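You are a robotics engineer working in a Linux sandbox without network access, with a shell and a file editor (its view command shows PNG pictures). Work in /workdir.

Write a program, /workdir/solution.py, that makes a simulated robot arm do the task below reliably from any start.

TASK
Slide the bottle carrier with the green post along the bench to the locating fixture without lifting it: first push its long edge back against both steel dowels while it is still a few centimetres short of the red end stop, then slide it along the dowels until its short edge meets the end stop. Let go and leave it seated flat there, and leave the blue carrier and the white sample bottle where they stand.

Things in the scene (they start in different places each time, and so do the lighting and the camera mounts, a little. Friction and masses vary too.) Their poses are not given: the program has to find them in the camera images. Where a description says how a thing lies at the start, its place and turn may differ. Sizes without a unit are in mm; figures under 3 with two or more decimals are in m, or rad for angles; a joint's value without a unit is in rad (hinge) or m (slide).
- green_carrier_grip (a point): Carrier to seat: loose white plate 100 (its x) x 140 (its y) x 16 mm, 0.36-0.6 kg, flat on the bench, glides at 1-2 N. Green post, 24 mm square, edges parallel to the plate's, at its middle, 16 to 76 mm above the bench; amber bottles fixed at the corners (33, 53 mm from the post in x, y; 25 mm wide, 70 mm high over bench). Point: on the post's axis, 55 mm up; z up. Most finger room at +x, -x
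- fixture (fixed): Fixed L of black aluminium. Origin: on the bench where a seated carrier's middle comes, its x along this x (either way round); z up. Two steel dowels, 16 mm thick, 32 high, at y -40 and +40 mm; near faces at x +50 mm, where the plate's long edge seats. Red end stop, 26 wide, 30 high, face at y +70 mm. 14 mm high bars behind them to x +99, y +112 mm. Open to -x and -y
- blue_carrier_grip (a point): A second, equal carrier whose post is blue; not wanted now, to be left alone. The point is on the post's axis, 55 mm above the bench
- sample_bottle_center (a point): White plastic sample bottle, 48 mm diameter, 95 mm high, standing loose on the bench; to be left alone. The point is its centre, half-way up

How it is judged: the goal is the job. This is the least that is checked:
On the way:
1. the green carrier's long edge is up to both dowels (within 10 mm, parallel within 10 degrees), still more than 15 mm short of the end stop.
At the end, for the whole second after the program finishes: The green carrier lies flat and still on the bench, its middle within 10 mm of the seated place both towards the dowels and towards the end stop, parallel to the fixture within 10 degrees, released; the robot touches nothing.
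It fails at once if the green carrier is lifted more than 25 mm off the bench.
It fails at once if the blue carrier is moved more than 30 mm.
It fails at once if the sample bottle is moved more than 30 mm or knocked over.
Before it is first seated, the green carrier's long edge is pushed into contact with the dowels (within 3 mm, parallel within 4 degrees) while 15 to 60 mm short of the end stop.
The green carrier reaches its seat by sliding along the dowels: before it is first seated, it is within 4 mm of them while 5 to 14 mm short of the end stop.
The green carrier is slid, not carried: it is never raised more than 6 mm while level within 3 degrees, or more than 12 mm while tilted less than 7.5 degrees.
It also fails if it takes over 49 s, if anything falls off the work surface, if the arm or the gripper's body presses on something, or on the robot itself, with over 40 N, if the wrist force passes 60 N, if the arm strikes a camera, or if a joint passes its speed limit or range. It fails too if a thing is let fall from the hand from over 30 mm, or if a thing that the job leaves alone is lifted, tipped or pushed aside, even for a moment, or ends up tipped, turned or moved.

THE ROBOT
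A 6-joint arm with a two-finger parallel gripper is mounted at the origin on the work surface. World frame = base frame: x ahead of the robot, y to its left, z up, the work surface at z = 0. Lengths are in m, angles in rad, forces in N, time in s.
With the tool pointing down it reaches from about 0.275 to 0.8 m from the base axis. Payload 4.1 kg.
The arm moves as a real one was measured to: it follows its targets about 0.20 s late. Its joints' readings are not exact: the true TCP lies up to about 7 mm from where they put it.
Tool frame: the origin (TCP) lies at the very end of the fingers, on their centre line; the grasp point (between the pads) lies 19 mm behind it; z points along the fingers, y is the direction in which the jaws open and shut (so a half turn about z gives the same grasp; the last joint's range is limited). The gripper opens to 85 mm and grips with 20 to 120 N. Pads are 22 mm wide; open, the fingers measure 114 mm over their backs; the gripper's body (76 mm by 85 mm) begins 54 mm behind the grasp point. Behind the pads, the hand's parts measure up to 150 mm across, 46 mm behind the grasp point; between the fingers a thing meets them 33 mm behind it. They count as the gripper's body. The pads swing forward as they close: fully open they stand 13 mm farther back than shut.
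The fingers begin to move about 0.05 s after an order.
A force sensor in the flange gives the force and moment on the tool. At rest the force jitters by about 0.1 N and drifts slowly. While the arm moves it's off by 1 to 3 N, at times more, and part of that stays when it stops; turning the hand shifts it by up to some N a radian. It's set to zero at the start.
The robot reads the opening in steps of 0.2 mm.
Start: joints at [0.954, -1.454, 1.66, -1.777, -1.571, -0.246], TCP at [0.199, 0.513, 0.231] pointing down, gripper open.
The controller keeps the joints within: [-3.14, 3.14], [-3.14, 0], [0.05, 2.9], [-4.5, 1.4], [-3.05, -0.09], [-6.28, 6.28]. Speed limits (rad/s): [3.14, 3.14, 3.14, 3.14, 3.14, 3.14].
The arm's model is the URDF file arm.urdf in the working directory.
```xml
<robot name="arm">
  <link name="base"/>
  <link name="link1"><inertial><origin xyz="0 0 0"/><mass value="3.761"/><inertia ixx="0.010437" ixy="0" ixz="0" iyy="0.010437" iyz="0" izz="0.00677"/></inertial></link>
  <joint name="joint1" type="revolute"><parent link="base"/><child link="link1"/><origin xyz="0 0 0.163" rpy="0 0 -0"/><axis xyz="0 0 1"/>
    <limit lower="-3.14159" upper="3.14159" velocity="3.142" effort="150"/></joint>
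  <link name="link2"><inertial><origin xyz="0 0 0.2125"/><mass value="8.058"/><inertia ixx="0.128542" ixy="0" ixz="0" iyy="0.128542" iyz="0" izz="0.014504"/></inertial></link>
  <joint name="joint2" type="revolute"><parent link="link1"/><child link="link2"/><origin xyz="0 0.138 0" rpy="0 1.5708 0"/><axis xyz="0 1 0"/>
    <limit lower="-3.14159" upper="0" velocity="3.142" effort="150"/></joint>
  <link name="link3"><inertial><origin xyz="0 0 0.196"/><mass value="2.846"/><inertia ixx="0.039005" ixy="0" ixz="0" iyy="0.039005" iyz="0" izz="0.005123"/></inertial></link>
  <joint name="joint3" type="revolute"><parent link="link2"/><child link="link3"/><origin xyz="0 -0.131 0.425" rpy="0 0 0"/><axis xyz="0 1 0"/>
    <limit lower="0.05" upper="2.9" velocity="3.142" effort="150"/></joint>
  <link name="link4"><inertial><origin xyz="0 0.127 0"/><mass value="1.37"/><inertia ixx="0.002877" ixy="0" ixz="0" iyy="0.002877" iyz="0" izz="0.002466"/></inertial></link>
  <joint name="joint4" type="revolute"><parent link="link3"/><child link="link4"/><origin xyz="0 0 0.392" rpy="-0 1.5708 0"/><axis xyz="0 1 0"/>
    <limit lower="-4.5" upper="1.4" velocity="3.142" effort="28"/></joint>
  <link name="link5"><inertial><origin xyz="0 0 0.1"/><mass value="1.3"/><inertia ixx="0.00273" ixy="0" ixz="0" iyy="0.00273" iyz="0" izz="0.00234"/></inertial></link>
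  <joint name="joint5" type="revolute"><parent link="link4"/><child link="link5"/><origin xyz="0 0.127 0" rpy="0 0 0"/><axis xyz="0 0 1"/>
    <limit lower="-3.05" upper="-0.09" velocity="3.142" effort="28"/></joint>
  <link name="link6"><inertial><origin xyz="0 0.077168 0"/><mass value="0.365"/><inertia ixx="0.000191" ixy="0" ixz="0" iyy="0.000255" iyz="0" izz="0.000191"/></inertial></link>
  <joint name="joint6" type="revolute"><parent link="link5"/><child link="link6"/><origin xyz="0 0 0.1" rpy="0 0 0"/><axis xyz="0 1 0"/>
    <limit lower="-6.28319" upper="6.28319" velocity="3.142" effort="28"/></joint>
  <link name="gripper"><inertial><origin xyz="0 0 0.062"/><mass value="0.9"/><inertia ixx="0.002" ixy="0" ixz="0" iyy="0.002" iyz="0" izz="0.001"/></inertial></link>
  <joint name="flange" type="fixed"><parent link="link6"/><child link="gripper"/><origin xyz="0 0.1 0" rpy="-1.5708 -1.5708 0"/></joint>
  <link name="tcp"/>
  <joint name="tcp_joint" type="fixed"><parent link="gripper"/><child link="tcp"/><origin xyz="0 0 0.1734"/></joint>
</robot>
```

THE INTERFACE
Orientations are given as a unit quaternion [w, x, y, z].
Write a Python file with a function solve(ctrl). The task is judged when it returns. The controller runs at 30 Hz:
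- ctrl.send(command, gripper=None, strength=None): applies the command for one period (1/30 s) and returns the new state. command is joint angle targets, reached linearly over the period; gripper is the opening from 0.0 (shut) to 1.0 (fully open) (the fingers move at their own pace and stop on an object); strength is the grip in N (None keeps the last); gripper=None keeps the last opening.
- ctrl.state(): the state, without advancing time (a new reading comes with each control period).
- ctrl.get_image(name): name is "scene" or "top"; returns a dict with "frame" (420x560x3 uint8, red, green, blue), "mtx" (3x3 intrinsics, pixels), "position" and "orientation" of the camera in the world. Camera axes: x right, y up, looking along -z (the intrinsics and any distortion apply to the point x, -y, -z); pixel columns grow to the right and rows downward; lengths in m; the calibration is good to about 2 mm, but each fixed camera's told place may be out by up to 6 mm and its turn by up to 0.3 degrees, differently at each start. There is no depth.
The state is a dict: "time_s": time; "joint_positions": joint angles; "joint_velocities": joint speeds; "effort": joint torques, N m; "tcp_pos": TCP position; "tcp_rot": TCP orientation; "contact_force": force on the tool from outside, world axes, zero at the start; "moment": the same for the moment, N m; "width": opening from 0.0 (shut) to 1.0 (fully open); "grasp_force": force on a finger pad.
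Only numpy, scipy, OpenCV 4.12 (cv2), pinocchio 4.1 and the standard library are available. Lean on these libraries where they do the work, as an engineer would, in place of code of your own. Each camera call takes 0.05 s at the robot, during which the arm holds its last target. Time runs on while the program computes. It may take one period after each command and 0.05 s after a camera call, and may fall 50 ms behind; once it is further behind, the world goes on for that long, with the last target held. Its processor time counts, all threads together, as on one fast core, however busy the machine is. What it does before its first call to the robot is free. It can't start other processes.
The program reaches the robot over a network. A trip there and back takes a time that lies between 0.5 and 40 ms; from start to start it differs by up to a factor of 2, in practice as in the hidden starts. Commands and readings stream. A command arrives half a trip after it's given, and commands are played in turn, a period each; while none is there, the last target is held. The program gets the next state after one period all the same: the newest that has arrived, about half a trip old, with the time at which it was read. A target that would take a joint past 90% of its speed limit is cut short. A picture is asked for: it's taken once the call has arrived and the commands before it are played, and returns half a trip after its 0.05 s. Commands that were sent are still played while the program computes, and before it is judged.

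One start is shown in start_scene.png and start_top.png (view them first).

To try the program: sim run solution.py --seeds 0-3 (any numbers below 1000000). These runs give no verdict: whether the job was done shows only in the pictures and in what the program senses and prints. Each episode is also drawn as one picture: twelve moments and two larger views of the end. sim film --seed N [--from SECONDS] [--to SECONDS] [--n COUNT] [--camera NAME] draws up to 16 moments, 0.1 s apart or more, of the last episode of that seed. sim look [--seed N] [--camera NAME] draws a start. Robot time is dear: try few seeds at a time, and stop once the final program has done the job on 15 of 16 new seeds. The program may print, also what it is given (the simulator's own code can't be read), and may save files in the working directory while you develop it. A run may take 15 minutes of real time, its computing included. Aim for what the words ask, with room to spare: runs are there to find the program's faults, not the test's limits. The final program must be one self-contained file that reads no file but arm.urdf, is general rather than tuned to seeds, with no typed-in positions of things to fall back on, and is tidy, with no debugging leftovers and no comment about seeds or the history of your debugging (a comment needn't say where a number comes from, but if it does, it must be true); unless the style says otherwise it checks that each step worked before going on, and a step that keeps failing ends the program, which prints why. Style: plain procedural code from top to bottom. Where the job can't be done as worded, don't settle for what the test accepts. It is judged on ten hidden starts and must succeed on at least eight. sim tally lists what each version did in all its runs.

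View /workdir/start_scene.png

View /workdir/start_top.png

```bash
cd /workdir; ls -la; sim --help; sim run --help; sim look --help; sim film --help; nproc
```

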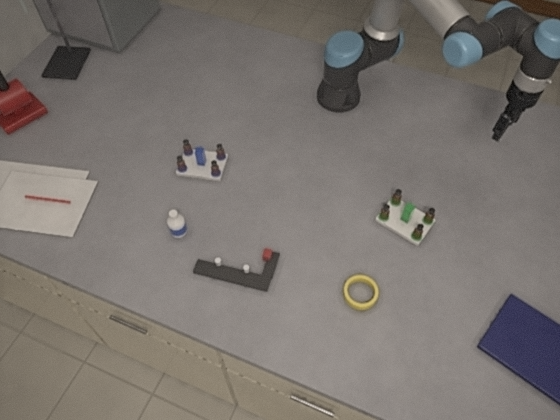

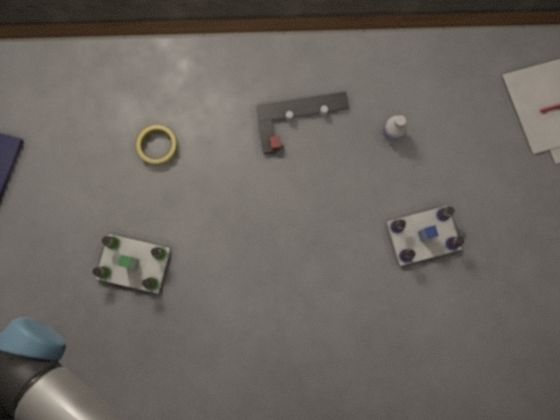

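```text
total 576
drwxr-xr-x  3 agent agent   4096 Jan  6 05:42 .
drwxr-xr-x 23 root  root    4096 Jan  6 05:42 ..
-rw-r--r--  1 agent agent   2853 Jan  1  1970 arm.urdf
drwxr-xr-x  2 agent agent   4096 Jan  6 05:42 pics
-rw-r--r--  1 agent agent 304934 Jan  1  1970 start_scene.png
-rw-r--r--  1 agent agent 263514 Jan  1  1970 start_top.png
usage: sim [-h] {run,look,film,tally} ...

positional arguments:
  {run,look,film,tally}

options:
  -h, --help            show this help message and exit
usage: sim run [-h] [--seeds SEEDS] [--film] program

positional arguments:
  program

options:
  -h, --help     show this help message and exit
  --seeds SEEDS
  --film
usage: sim look [-h] [--seed SEED] [--camera CAMERA]

options:
  -h, --help       show this help message and exit
  --seed SEED
  --camera CAMERA
usage: sim film [-h] [--seed SEED] [--from START] [--to STOP] [--n N]
                [--camera CAMERA]

options:
  -h, --help       show this help message and exit
  --seed SEED
  --from START
  --to STOP
  --n N
  --camera CAMERA
4
```

```bash
cd /workdir; for s in 0 1 2 3 4 5 6 7 8 9 10 11; do sim look --seed $s; done; ls -la pics; python -c "import cv2,scipy,pinocchio,matplotlib"
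```

```text
picture: /workdir/pics/look_1.png
picture: /workdir/pics/look_2.png
picture: /workdir/pics/look_3.png
picture: /workdir/pics/look_4.png
picture: /workdir/pics/look_5.png
picture: /workdir/pics/look_6.png
picture: /workdir/pics/look_7.png
picture: /workdir/pics/look_8.png
picture: /workdir/pics/look_9.png
picture: /workdir/pics/look_10.png
picture: /workdir/pics/look_11.png
picture: /workdir/pics/look_12.png
total 3688
drwxr-xr-x 2 agent agent   4096 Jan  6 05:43 .
drwxr-xr-x 3 agent agent   4096 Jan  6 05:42 ..
-rw-r--r-- 1 agent agent 310403 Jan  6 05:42 look_1.png
-rw-r--r-- 1 agent agent 310183 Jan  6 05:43 look_10.png
-rw-r--r-- 1 agent agent 308942 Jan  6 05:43 look_11.png
-rw-r--r-- 1 agent agent 316639 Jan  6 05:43 look_12.png
-rw-r--r-- 1 agent agent 308047 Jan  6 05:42 look_2.png
-rw-r--r-- 1 agent agent 313243 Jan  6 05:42 look_3.png
-rw-r--r-- 1 agent agent 308308 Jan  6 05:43 look_4.png
-rw-r--r-- 1 agent agent 315998 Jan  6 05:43 look_5.png
-rw-r--r-- 1 agent agent 315385 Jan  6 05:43 look_6.png
-rw-r--r-- 1 agent agent 311595 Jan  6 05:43 look_7.png
-rw-r--r-- 1 agent agent 310085 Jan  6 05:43 look_8.png
-rw-r--r-- 1 agent agent 312106 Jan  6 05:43 look_9.png
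Traceback (most recent call last):
  File "<string>", line 1, in <module>
    import cv2,scipy,pinocchio,matplotlib
ModuleNotFoundError: No module named 'matplotlib'
```

```bash
cd /workdir; mkdir -p data; cat > cap.py <<'E'
import pickle, os, numpy as np
def solve(ctrl):
    d={n:[ctrl.get_image(n) for _ in range(4)] for n in ("scene","top")}
    d['state']=ctrl.state()
    k=len(os.listdir('data'))
    import time
    name='data/c%d.pkl'%int(abs(float(np.sum(d['top'][0]['position'])))*1e7)
    pickle.dump(d,open(name,'wb'))
    print(name)
    for n in ("scene","top"):
        print({k:np.round(v,4).tolist() for k,v in d[n][0].items() if k!='frame'})
    print(d['state'])
E
sim run cap.py --seeds 0-11 | cut -c1-900; ls data
```

```text
seed 0: ran (1.75 s)
  peaks (forces smoothed over 0.04 s; joint_speed as a share of its limit): {'wrist_N': 0.03, 'joint_speed': 0.0}
  printed:
    data/c15042533.pkl
    {'mtx': [[500.3247, 0.0, 283.4906], [0.0, 500.3247, 204.2828], [0.0, 0.0, 1.0]], 'position': [1.2287, 0.3383, 1.2235], 'orientation': [0.5137, 0.1593, 0.2434, 0.8072]}
    {'mtx': [[541.4636, 0.0, 280.665], [0.0, 541.4636, 196.1087], [0.0, 0.0, 1.0]], 'position': [0.3175, 0.0019, 1.1848], 'orientation': [-0.7014, -0.0661, 0.0678, 0.7064]}
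    {'time_s': 0.45, 'joint_positions': array([ 0.953904, -1.4535  ,  1.659996, -1.777296, -1.5708  , -0.246096]), 'joint_velocities': array([-1.34519250e-04,  2.68999294e-05, -1.98787656e-04, -6.57757101e-05,
           -7.46329127e-04,  7.24572231e-04]), 'effort': array([-2.98185249e-04, -2.81273732e+01, -2.26280726e+01, -2.51527482e+00,
            2.71204104e-02,  1.18646195e-02]), 'tcp_pos': array([0.1992789 , 0.51261065, 0.23130766]), 'tcp_rot': array([1.08628501e-06, 8.25335615e-01, 5.64642473e-01, 2.35928013e-06]), 'contact_force': array([ 0.20583356, -0.06549524,  0.18223583]), 'moment': array([-0.00226623,  0.00323045,  0.00427748]), 'grasp_force': 0.0, 'width': 1.0009133489461357}
seed 1: ran (1.75 s)
  peaks (forces smoothed over 0.04 s; joint_speed as a share of its limit): {'wrist_N': 0.03, 'joint_speed': 0.0}
  printed:
    data/c15183793.pkl
    {'mtx': [[500.3247, 0.0, 283.4906], [0.0, 500.3247, 204.2828], [0.0, 0.0, 1.0]], 'position': [1.2315, 0.3169, 1.1851], 'orientation': [0.528, 0.1644, 0.2426, 0.7971]}
    {'mtx': [[541.4636, 0.0, 280.665], [0.0, 541.4636, 196.1087], [0.0, 0.0, 1.0]], 'position': [0.3, 0.0125, 1.2059], 'orientation': [-0.6965, -0.0708, 0.0688, 0.7107]}
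    {'time_s': 0.45, 'joint_positions': array([ 0.953904, -1.4535  ,  1.659996, -1.777296, -1.5708  , -0.246096]), 'joint_velocities': array([-1.88626689e-05, -2.86814135e-04,  4.31138785e-04, -1.54342220e-04,
           -6.63295819e-04, -5.38049888e-04]), 'effort': array([-9.64580601e-03, -2.81315695e+01, -2.26144667e+01, -2.51831858e+00,
            1.00627179e-02, -1.84250143e-02]), 'tcp_pos': array([0.1992789 , 0.51261065, 0.23130766]), 'tcp_rot': array([1.08628501e-06, 8.25335615e-01, 5.64642473e-01, 2.35928013e-06]), 'contact_force': array([-0.00185024, -0.02187763,  0.40869908]), 'moment': array([0.00216921, 0.00444499, 0.0017936 ]), 'grasp_force': 0.0, 'width': 1.0009133489461357}
seed 2: ran (1.75 s)
  peaks (forces smoothed over 0.04 s; joint_speed as a share of its limit): {'wrist_N': 0.03, 'joint_speed': 0.0}
  printed:
    data/c15520734.pkl
    {'mtx': [[500.3247, 0.0, 283.4906], [0.0, 500.3247, 204.2828], [0.0, 0.0, 1.0]], 'position': [1.248, 0.3445, 1.2092], 'orientation': [0.5179, 0.1545, 0.2512, 0.803]}
    {'mtx': [[541.4636, 0.0, 280.665], [0.0, 541.4636, 196.1087], [0.0, 0.0, 1.0]], 'position': [0.3115, 0.0294, 1.2112], 'orientation': [0.7097, 0.0588, -0.0774, -0.6977]}
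    {'time_s': 0.45, 'joint_positions': array([ 0.953904, -1.4535  ,  1.659996, -1.777296, -1.5708  , -0.246096]), 'joint_velocities': array([-2.21061263e-04, -3.44887087e-04, -9.19210076e-04,  6.12858297e-05,
           -1.93074249e-04,  1.79643151e-04]), 'effort': array([ 1.69230134e-02, -2.81253741e+01, -2.26077091e+01, -2.48563078e+00,
            1.99828116e-02, -1.41044166e-02]), 'tcp_pos': array([0.1992789 , 0.51261065, 0.23130766]), 'tcp_rot': array([1.08628501e-06, 8.25335615e-01, 5.64642473e-01, 2.35928013e-06]), 'contact_force': array([ 0.08957514,  0.20283201, -0.10428886]), 'moment': array([-0.00621182, -0.00744819,  0.00210273]), 'grasp_force': 0.0, 'width': 1.0009133489461357}
seed 3: ran (1.74 s)
  peaks (forces smoothed over 0.04 s; joint_speed as a share of its limit): {'wrist_N': 0.03, 'joint_speed': 0.0}
  printed:
    data/c15492152.pkl
    {'mtx': [[500.3247, 0.0, 283.4906], [0.0, 500.3247, 204.2828], [0.0, 0.0, 1.0]], 'position': [1.2472, 0.329, 1.2105], 'orientation': [0.5193, 0.1567, 0.2476, 0.8028]}
    {'mtx': [[541.4636, 0.0, 280.665], [0.0, 541.4636, 196.1087], [0.0, 0.0, 1.0]], 'position': [0.3245, 0.0126, 1.2121], 'orientation': [0.7127, 0.0605, -0.0546, -0.6967]}
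    {'time_s': 0.4417, 'joint_positions': array([ 0.953904, -1.4535  ,  1.659996, -1.777296, -1.5708  , -0.246096]), 'joint_velocities': array([-3.83150797e-04, -2.69969833e-04, -2.28497440e-04,  1.05891872e-03,
            1.42087916e-04,  1.21163744e-05]), 'effort': array([ 1.23766688e-02, -2.81330068e+01, -2.26492799e+01, -2.49150066e+00,
           -6.39265509e-03, -3.26522243e-04]), 'tcp_pos': array([0.1992789 , 0.51261065, 0.23130766]), 'tcp_rot': array([1.08628501e-06, 8.25335615e-01, 5.64642473e-01, 2.35928013e-06]), 'contact_force': array([0.32012703, 0.3596484 , 0.20757564]), 'moment': array([ 0.0035645 , -0.0005454 ,  0.00073238]), 'grasp_force': 0.0, 'width': 1.0009133489461357}
seed 4: ran (1.74 s)
  peaks (forces smoothed over 0.04 s; joint_speed as a share of its limit): {'wrist_N': 0.03, 'joint_speed': 0.0}
  printed:
    data/c15097213.pkl
    {'mtx': [[500.3247, 0.0, 283.4906], [0.0, 500.3247, 204.2828], [0.0, 0.0, 1.0]], 'position': [1.2448, 0.3541, 1.2102], 'orientation': [0.5239, 0.1638, 0.2531, 0.7966]}
    {'mtx': [[541.4636, 0.0, 280.665], [0.0, 541.4636, 196.1087], [0.0, 0.0, 1.0]], 'position': [0.3011, -0.0006, 1.2093], 'orientation': [0.7362, 0.0725, -0.0683, -0.6694]}
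    {'time_s': 0.4417, 'joint_positions': array([ 0.953904, -1.4535  ,  1.659996, -1.777308, -1.5708  , -0.246096]), 'joint_velocities': array([ 4.58198798e-06, -6.13534382e-04,  9.60902284e-04,  4.04047510e-04,
            7.47717078e-05,  7.87181815e-05]), 'effort': array([ 1.07300622e-02, -2.81199630e+01, -2.26515139e+01, -2.51438699e+00,
            3.50795303e-03,  2.42434524e-02]), 'tcp_pos': array([0.19928079, 0.51261332, 0.23130886]), 'tcp_rot': array([-9.93089972e-07,  8.25335615e-01,  5.64642473e-01,  7.98744144e-06]), 'contact_force': array([-0.14433381, -0.08525269,  0.0907359 ]), 'moment': array([0.00203238, 0.0088832 , 0.00393374]), 'grasp_force': 0.0, 'width': 1.0009133489461357}
seed 5: ran (1.74 s)
  peaks (forces smoothed over 0.04 s; joint_speed as a share of its limit): {'wrist_N': 0.03, 'joint_speed': 0.0}
  printed:
    data/c15312374.pkl
    {'mtx': [[500.3247, 0.0, 283.4906], [0.0, 500.3247, 204.2828], [0.0, 0.0, 1.0]], 'position': [1.235, 0.3261, 1.2093], 'orientation': [0.5058, 0.1596, 0.2439, 0.8119]}
    {'mtx': [[541.4636, 0.0, 280.665], [0.0, 541.4636, 196.1087], [0.0, 0.0, 1.0]], 'position': [0.31, 0.0243, 1.1969], 'orientation': [-0.6989, -0.0592, 0.0718, 0.7091]}
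    {'time_s': 0.4417, 'joint_positions': array([ 0.953904, -1.4535  ,  1.659996, -1.777296, -1.5708  , -0.246096]), 'joint_velocities': array([-7.02437499e-04, -6.10490869e-04,  3.59846185e-05,  4.51458042e-04,
           -9.35281407e-04, -6.50178485e-04]), 'effort': array([-2.22281534e-03, -2.81155797e+01, -2.26044838e+01, -2.51991432e+00,
            2.43674792e-02,  4.01015041e-03]), 'tcp_pos': array([0.1992789 , 0.51261065, 0.23130766]), 'tcp_rot': array([1.08628501e-06, 8.25335615e-01, 5.64642473e-01, 2.35928013e-06]), 'contact_force': array([0.14941545, 0.37334078, 0.29685889]), 'moment': array([-0.0060668 ,  0.00152371, -0.00113745]), 'grasp_force': 0.0, 'width': 1.0009133489461357}
seed 6: ran (1.74 s)
  peaks (forces smoothed over 0.04 s; joint_speed as a share of its limit): {'wrist_N': 0.03, 'joint_speed': 0.0}
  printed:
    data/c15348151.pkl
    {'mtx': [[500.3247, 0.0, 283.4906], [0.0, 500.3247, 204.2828], [0.0, 0.0, 1.0]], 'position': [1.2304, 0.3325, 1.216], 'orientation': [0.5226, 0.1584, 0.2422, 0.802]}
    {'mtx': [[541.4636, 0.0, 280.665], [0.0, 541.4636, 196.1087], [0.0, 0.0, 1.0]], 'position': [0.3371, -0.0017, 1.1993], 'orientation': [0.709, 0.0604, -0.0621, -0.6999]}
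    {'time_s': 0.4417, 'joint_positions': array([ 0.953904, -1.4535  ,  1.659996, -1.777296, -1.5708  , -0.246096]), 'joint_velocities': array([-0.00013857, -0.00017122, -0.00047035,  0.00077429,  0.00010142,
           -0.00055267]), 'effort': array([-1.62806223e-03, -2.81220327e+01, -2.26074586e+01, -2.51460940e+00,
            1.19418313e-02,  7.61860751e-03]), 'tcp_pos': array([0.1992789 , 0.51261065, 0.23130766]), 'tcp_rot': array([1.08628501e-06, 8.25335615e-01, 5.64642473e-01, 2.35928013e-06]), 'contact_force': array([-0.21535626,  0.02676412, -0.0987631 ]), 'moment': array([-0.00348394, -0.00594528, -0.01094672]), 'grasp_force': 0.0, 'width': 1.0009133489461357}
seed 7: ran (1.76 s)
  peaks (forces smoothed over 0.04 s; joint_speed as a share of its limit): {'wrist_N': 0.03, 'joint_speed': 0.0}
  printed:
    data/c14897647.pkl
    {'mtx': [[500.3247, 0.0, 283.4906], [0.0, 500.3247, 204.2828], [0.0, 0.0, 1.0]], 'position': [1.223, 0.3211, 1.1844], 'orientation': [0.5251, 0.1555, 0.2494, 0.7987]}
    {'mtx': [[541.4636, 0.0, 280.665], [0.0, 541.4636, 196.1087], [0.0, 0.0, 1.0]], 'position': [0.2968, 0.0031, 1.1899], 'orientation': [0.7133, 0.0765, -0.0664, -0.6935]}
    {'time_s': 0.4583, 'joint_positions': array([ 0.953904, -1.4535  ,  1.659996, -1.777308, -1.5708  , -0.246096]), 'joint_velocities': array([ 0.00122365,  0.00026402,  0.00048802,  0.00068798,  0.00071145,
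           -0.00070482]), 'effort': array([-1.85361342e-02, -2.81262245e+01, -2.26353421e+01, -2.49871835e+00,
            2.07238708e-02,  7.32775991e-03]), 'tcp_pos': array([0.19928079, 0.51261332, 0.23130886]), 'tcp_rot': array([-9.93089972e-07,  8.25335615e-01,  5.64642473e-01,  7.98744144e-06]), 'contact_force': array([-0.0583298 , -0.00109288, -0.05651201]), 'moment': array([0.00125343, 0.0057672 , 0.01694303]), 'grasp_force': 0.0, 'width': 1.0009133489461357}
seed 8: ran (1.74 s)
  peaks (forces smoothed over 0.04 s; joint_speed as a share of its limit): {'wrist_N': 0.03, 'joint_speed': 0.0}
  printed:
    data/c15546716.pkl
    {'mtx': [[500.3247, 0.0, 283.4906], [0.0, 500.3247, 204.2828], [0.0, 0.0, 1.0]], 'position': [1.262, 0.3375, 1.1841], 'orientation': [0.522, 0.1653, 0.2635, 0.7942]}
    {'mtx': [[541.4636, 0.0, 280.665], [0.0, 541.4636, 196.1087], [0.0, 0.0, 1.0]], 'position': [0.332, 0.021, 1.2017], 'orientation': [0.7132, 0.0514, -0.0707, -0.6955]}
    {'time_s': 0.4417, 'joint_positions': array([ 0.953904, -1.4535  ,  1.659996, -1.777296, -1.5708  , -0.246096]), 'joint_velocities': array([-2.88513496e-04, -3.95063328e-04,  1.12197063e-04,  9.51844105e-05,
           -4.29478417e-05,  3.18562765e-04]), 'effort': array([-1.14379904e-03, -2.81416882e+01, -2.26659797e+01, -2.50924741e+00,
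            2.34165520e-02,  1.41489512e-02]), 'tcp_pos': array([0.1992789 , 0.51261065, 0.23130766]), 'tcp_rot': array([1.08628501e-06, 8.25335615e-01, 5.64642473e-01, 2.35928013e-06]), 'contact_force': array([0.01188793, 0.15766556, 0.17557547]), 'moment': array([-0.00286068,  0.00775432, -0.00264626]), 'grasp_force': 0.0, 'width': 1.0009133489461357}
seed 9: ran (1.77 s)
  peaks (forces smoothed over 0.04 s; joint_speed as a share of its limit): {'wrist_N': 0.03, 'joint_speed': 0.0}
  printed:
    data/c15327416.pkl
    {'mtx': [[500.3247, 0.0, 283.4906], [0.0, 500.3247, 204.2828], [0.0, 0.0, 1.0]], 'position': [1.2363, 0.3453, 1.1962], 'orientation': [0.5121, 0.1601, 0.248, 0.8066]}
    {'mtx': [[541.4636, 0.0, 280.665], [0.0, 541.4636, 196.1087], [0.0, 0.0, 1.0]], 'position': [0.3104, 0.0118, 1.2106], 'orientation': [-0.6942, -0.0691, 0.0708, 0.713]}
    {'time_s': 0.4667, 'joint_positions': array([ 0.953904, -1.4535  ,  1.659996, -1.777296, -1.5708  , -0.246096]), 'joint_velocities': array([-2.59429592e-04, -1.46640524e-04, -6.14115433e-04,  4.46252210e-04,
            9.14963146e-05, -1.05025866e-03]), 'effort': array([-1.69549222e-02, -2.81158147e+01, -2.26475648e+01, -2.50477182e+00,
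            1.21560892e-02,  1.20277223e-02]), 'tcp_pos': array([0.1992789 , 0.51261065, 0.23130766]), 'tcp_rot': array([1.08628501e-06, 8.25335615e-01, 5.64642473e-01, 2.35928013e-06]), 'contact_force': array([-0.2426174 , -0.20906385,  0.13534476]), 'moment': array([ 5.07467298e-03, -5.68173730e-04,  1.01014302e-05]), 'grasp_force': 0.0, 'width': 1.0009133489461357}
seed 10: ran (1.77 s)
  peaks (forces smoothed over 0.04 s; joint_speed as a share of its limit): {'wrist_N': 0.03, 'joint_speed': 0.0}
  printed:
    data/c15557523.pkl
    {'mtx': [[500.3247, 0.0, 283.4906], [0.0, 500.3247, 204.2828], [0.0, 0.0, 1.0]], 'position': [1.2319, 0.3432, 1.2076], 'orientation': [0.5137, 0.1528, 0.24, 0.8094]}
    {'mtx': [[541.4636, 0.0, 280.665], [0.0, 541.4636, 196.1087], [0.0, 0.0, 1.0]], 'position': [0.3368, 0.0028, 1.2162], 'orientation': [0.7138, 0.0499, -0.0558, -0.6963]}
    {'time_s': 0.4667, 'joint_positions': array([ 0.953904, -1.4535  ,  1.659996, -1.777296, -1.5708  , -0.246096]), 'joint_velocities': array([-3.14510791e-04, -3.11960657e-05, -2.18357562e-04,  2.15610212e-05,
           -7.20360774e-04, -9.64436222e-04]), 'effort': array([-1.13401378e-02, -2.81300105e+01, -2.26008706e+01, -2.50753089e+00,
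            2.28884098e-02,  3.43380735e-03]), 'tcp_pos': array([0.1992789 , 0.51261065, 0.23130766]), 'tcp_rot': array([1.08628501e-06, 8.25335615e-01, 5.64642473e-01, 2.35928013e-06]), 'contact_force': array([ 0.09557177, -0.23274109, -0.38197049]), 'moment': array([-0.00210828, -0.00398147,  0.00027081]), 'grasp_force': 0.0, 'width': 1.0009133489461357}
seed 11: ran (1.75 s)
  peaks (forces smoothed over 0.04 s; joint_speed as a share of its limit): {'wrist_N': 0.03, 'joint_speed': 0.0}
  printed:
    data/c15277528.pkl
    {'mtx': [[500.3247, 0.0, 283.4906], [0.0, 500.3247, 204.2828], [0.0, 0.0, 1.0]], 'position': [1.2234, 0.3547, 1.2085], 'orientation': [0.5079, 0.1584, 0.2507, 0.8087]}
    {'mtx': [[541.4636, 0.0, 280.665], [0.0, 541.4636, 196.1087], [0.0, 0.0, 1.0]], 'position': [0.307, 0.0043, 1.2164], 'orientation': [-0.7014, -0.0716, 0.0615, 0.7065]}
    {'time_s': 0.45, 'joint_positions': array([ 0.953904, -1.4535  ,  1.659996, -1.777296, -1.5708  , -0.246096]), 'joint_velocities': array([-1.82441951e-04, -5.80638931e-05, -9.32413959e-04, -1.26593022e-04,
           -8.65539142e-05,  5.84442787e-04]), 'effort': array([ 3.10401842e-04, -2.81308171e+01, -2.26145424e+01, -2.48028245e+00,
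            1.30450177e-02,  1.67426052e-02]), 'tcp_pos': array([0.1992789 , 0.51261065, 0.23130766]), 'tcp_rot': array([1.08628501e-06, 8.25335615e-01, 5.64642473e-01, 2.35928013e-06]), 'contact_force': array([ 0.24249926, -0.20553498,  0.06808921]), 'moment': array([ 0.00369598,  0.00247117, -0.00102442]), 'grasp_force': 0.0, 'width': 1.0009133489461357}
12 run
c14897647.pkl
c15042533.pkl
c15097213.pkl
c15183793.pkl
c15277528.pkl
c15312374.pkl
c15327416.pkl
c15348151.pkl
c15492152.pkl
c15520734.pkl
c15546716.pkl
c15557523.pkl
```

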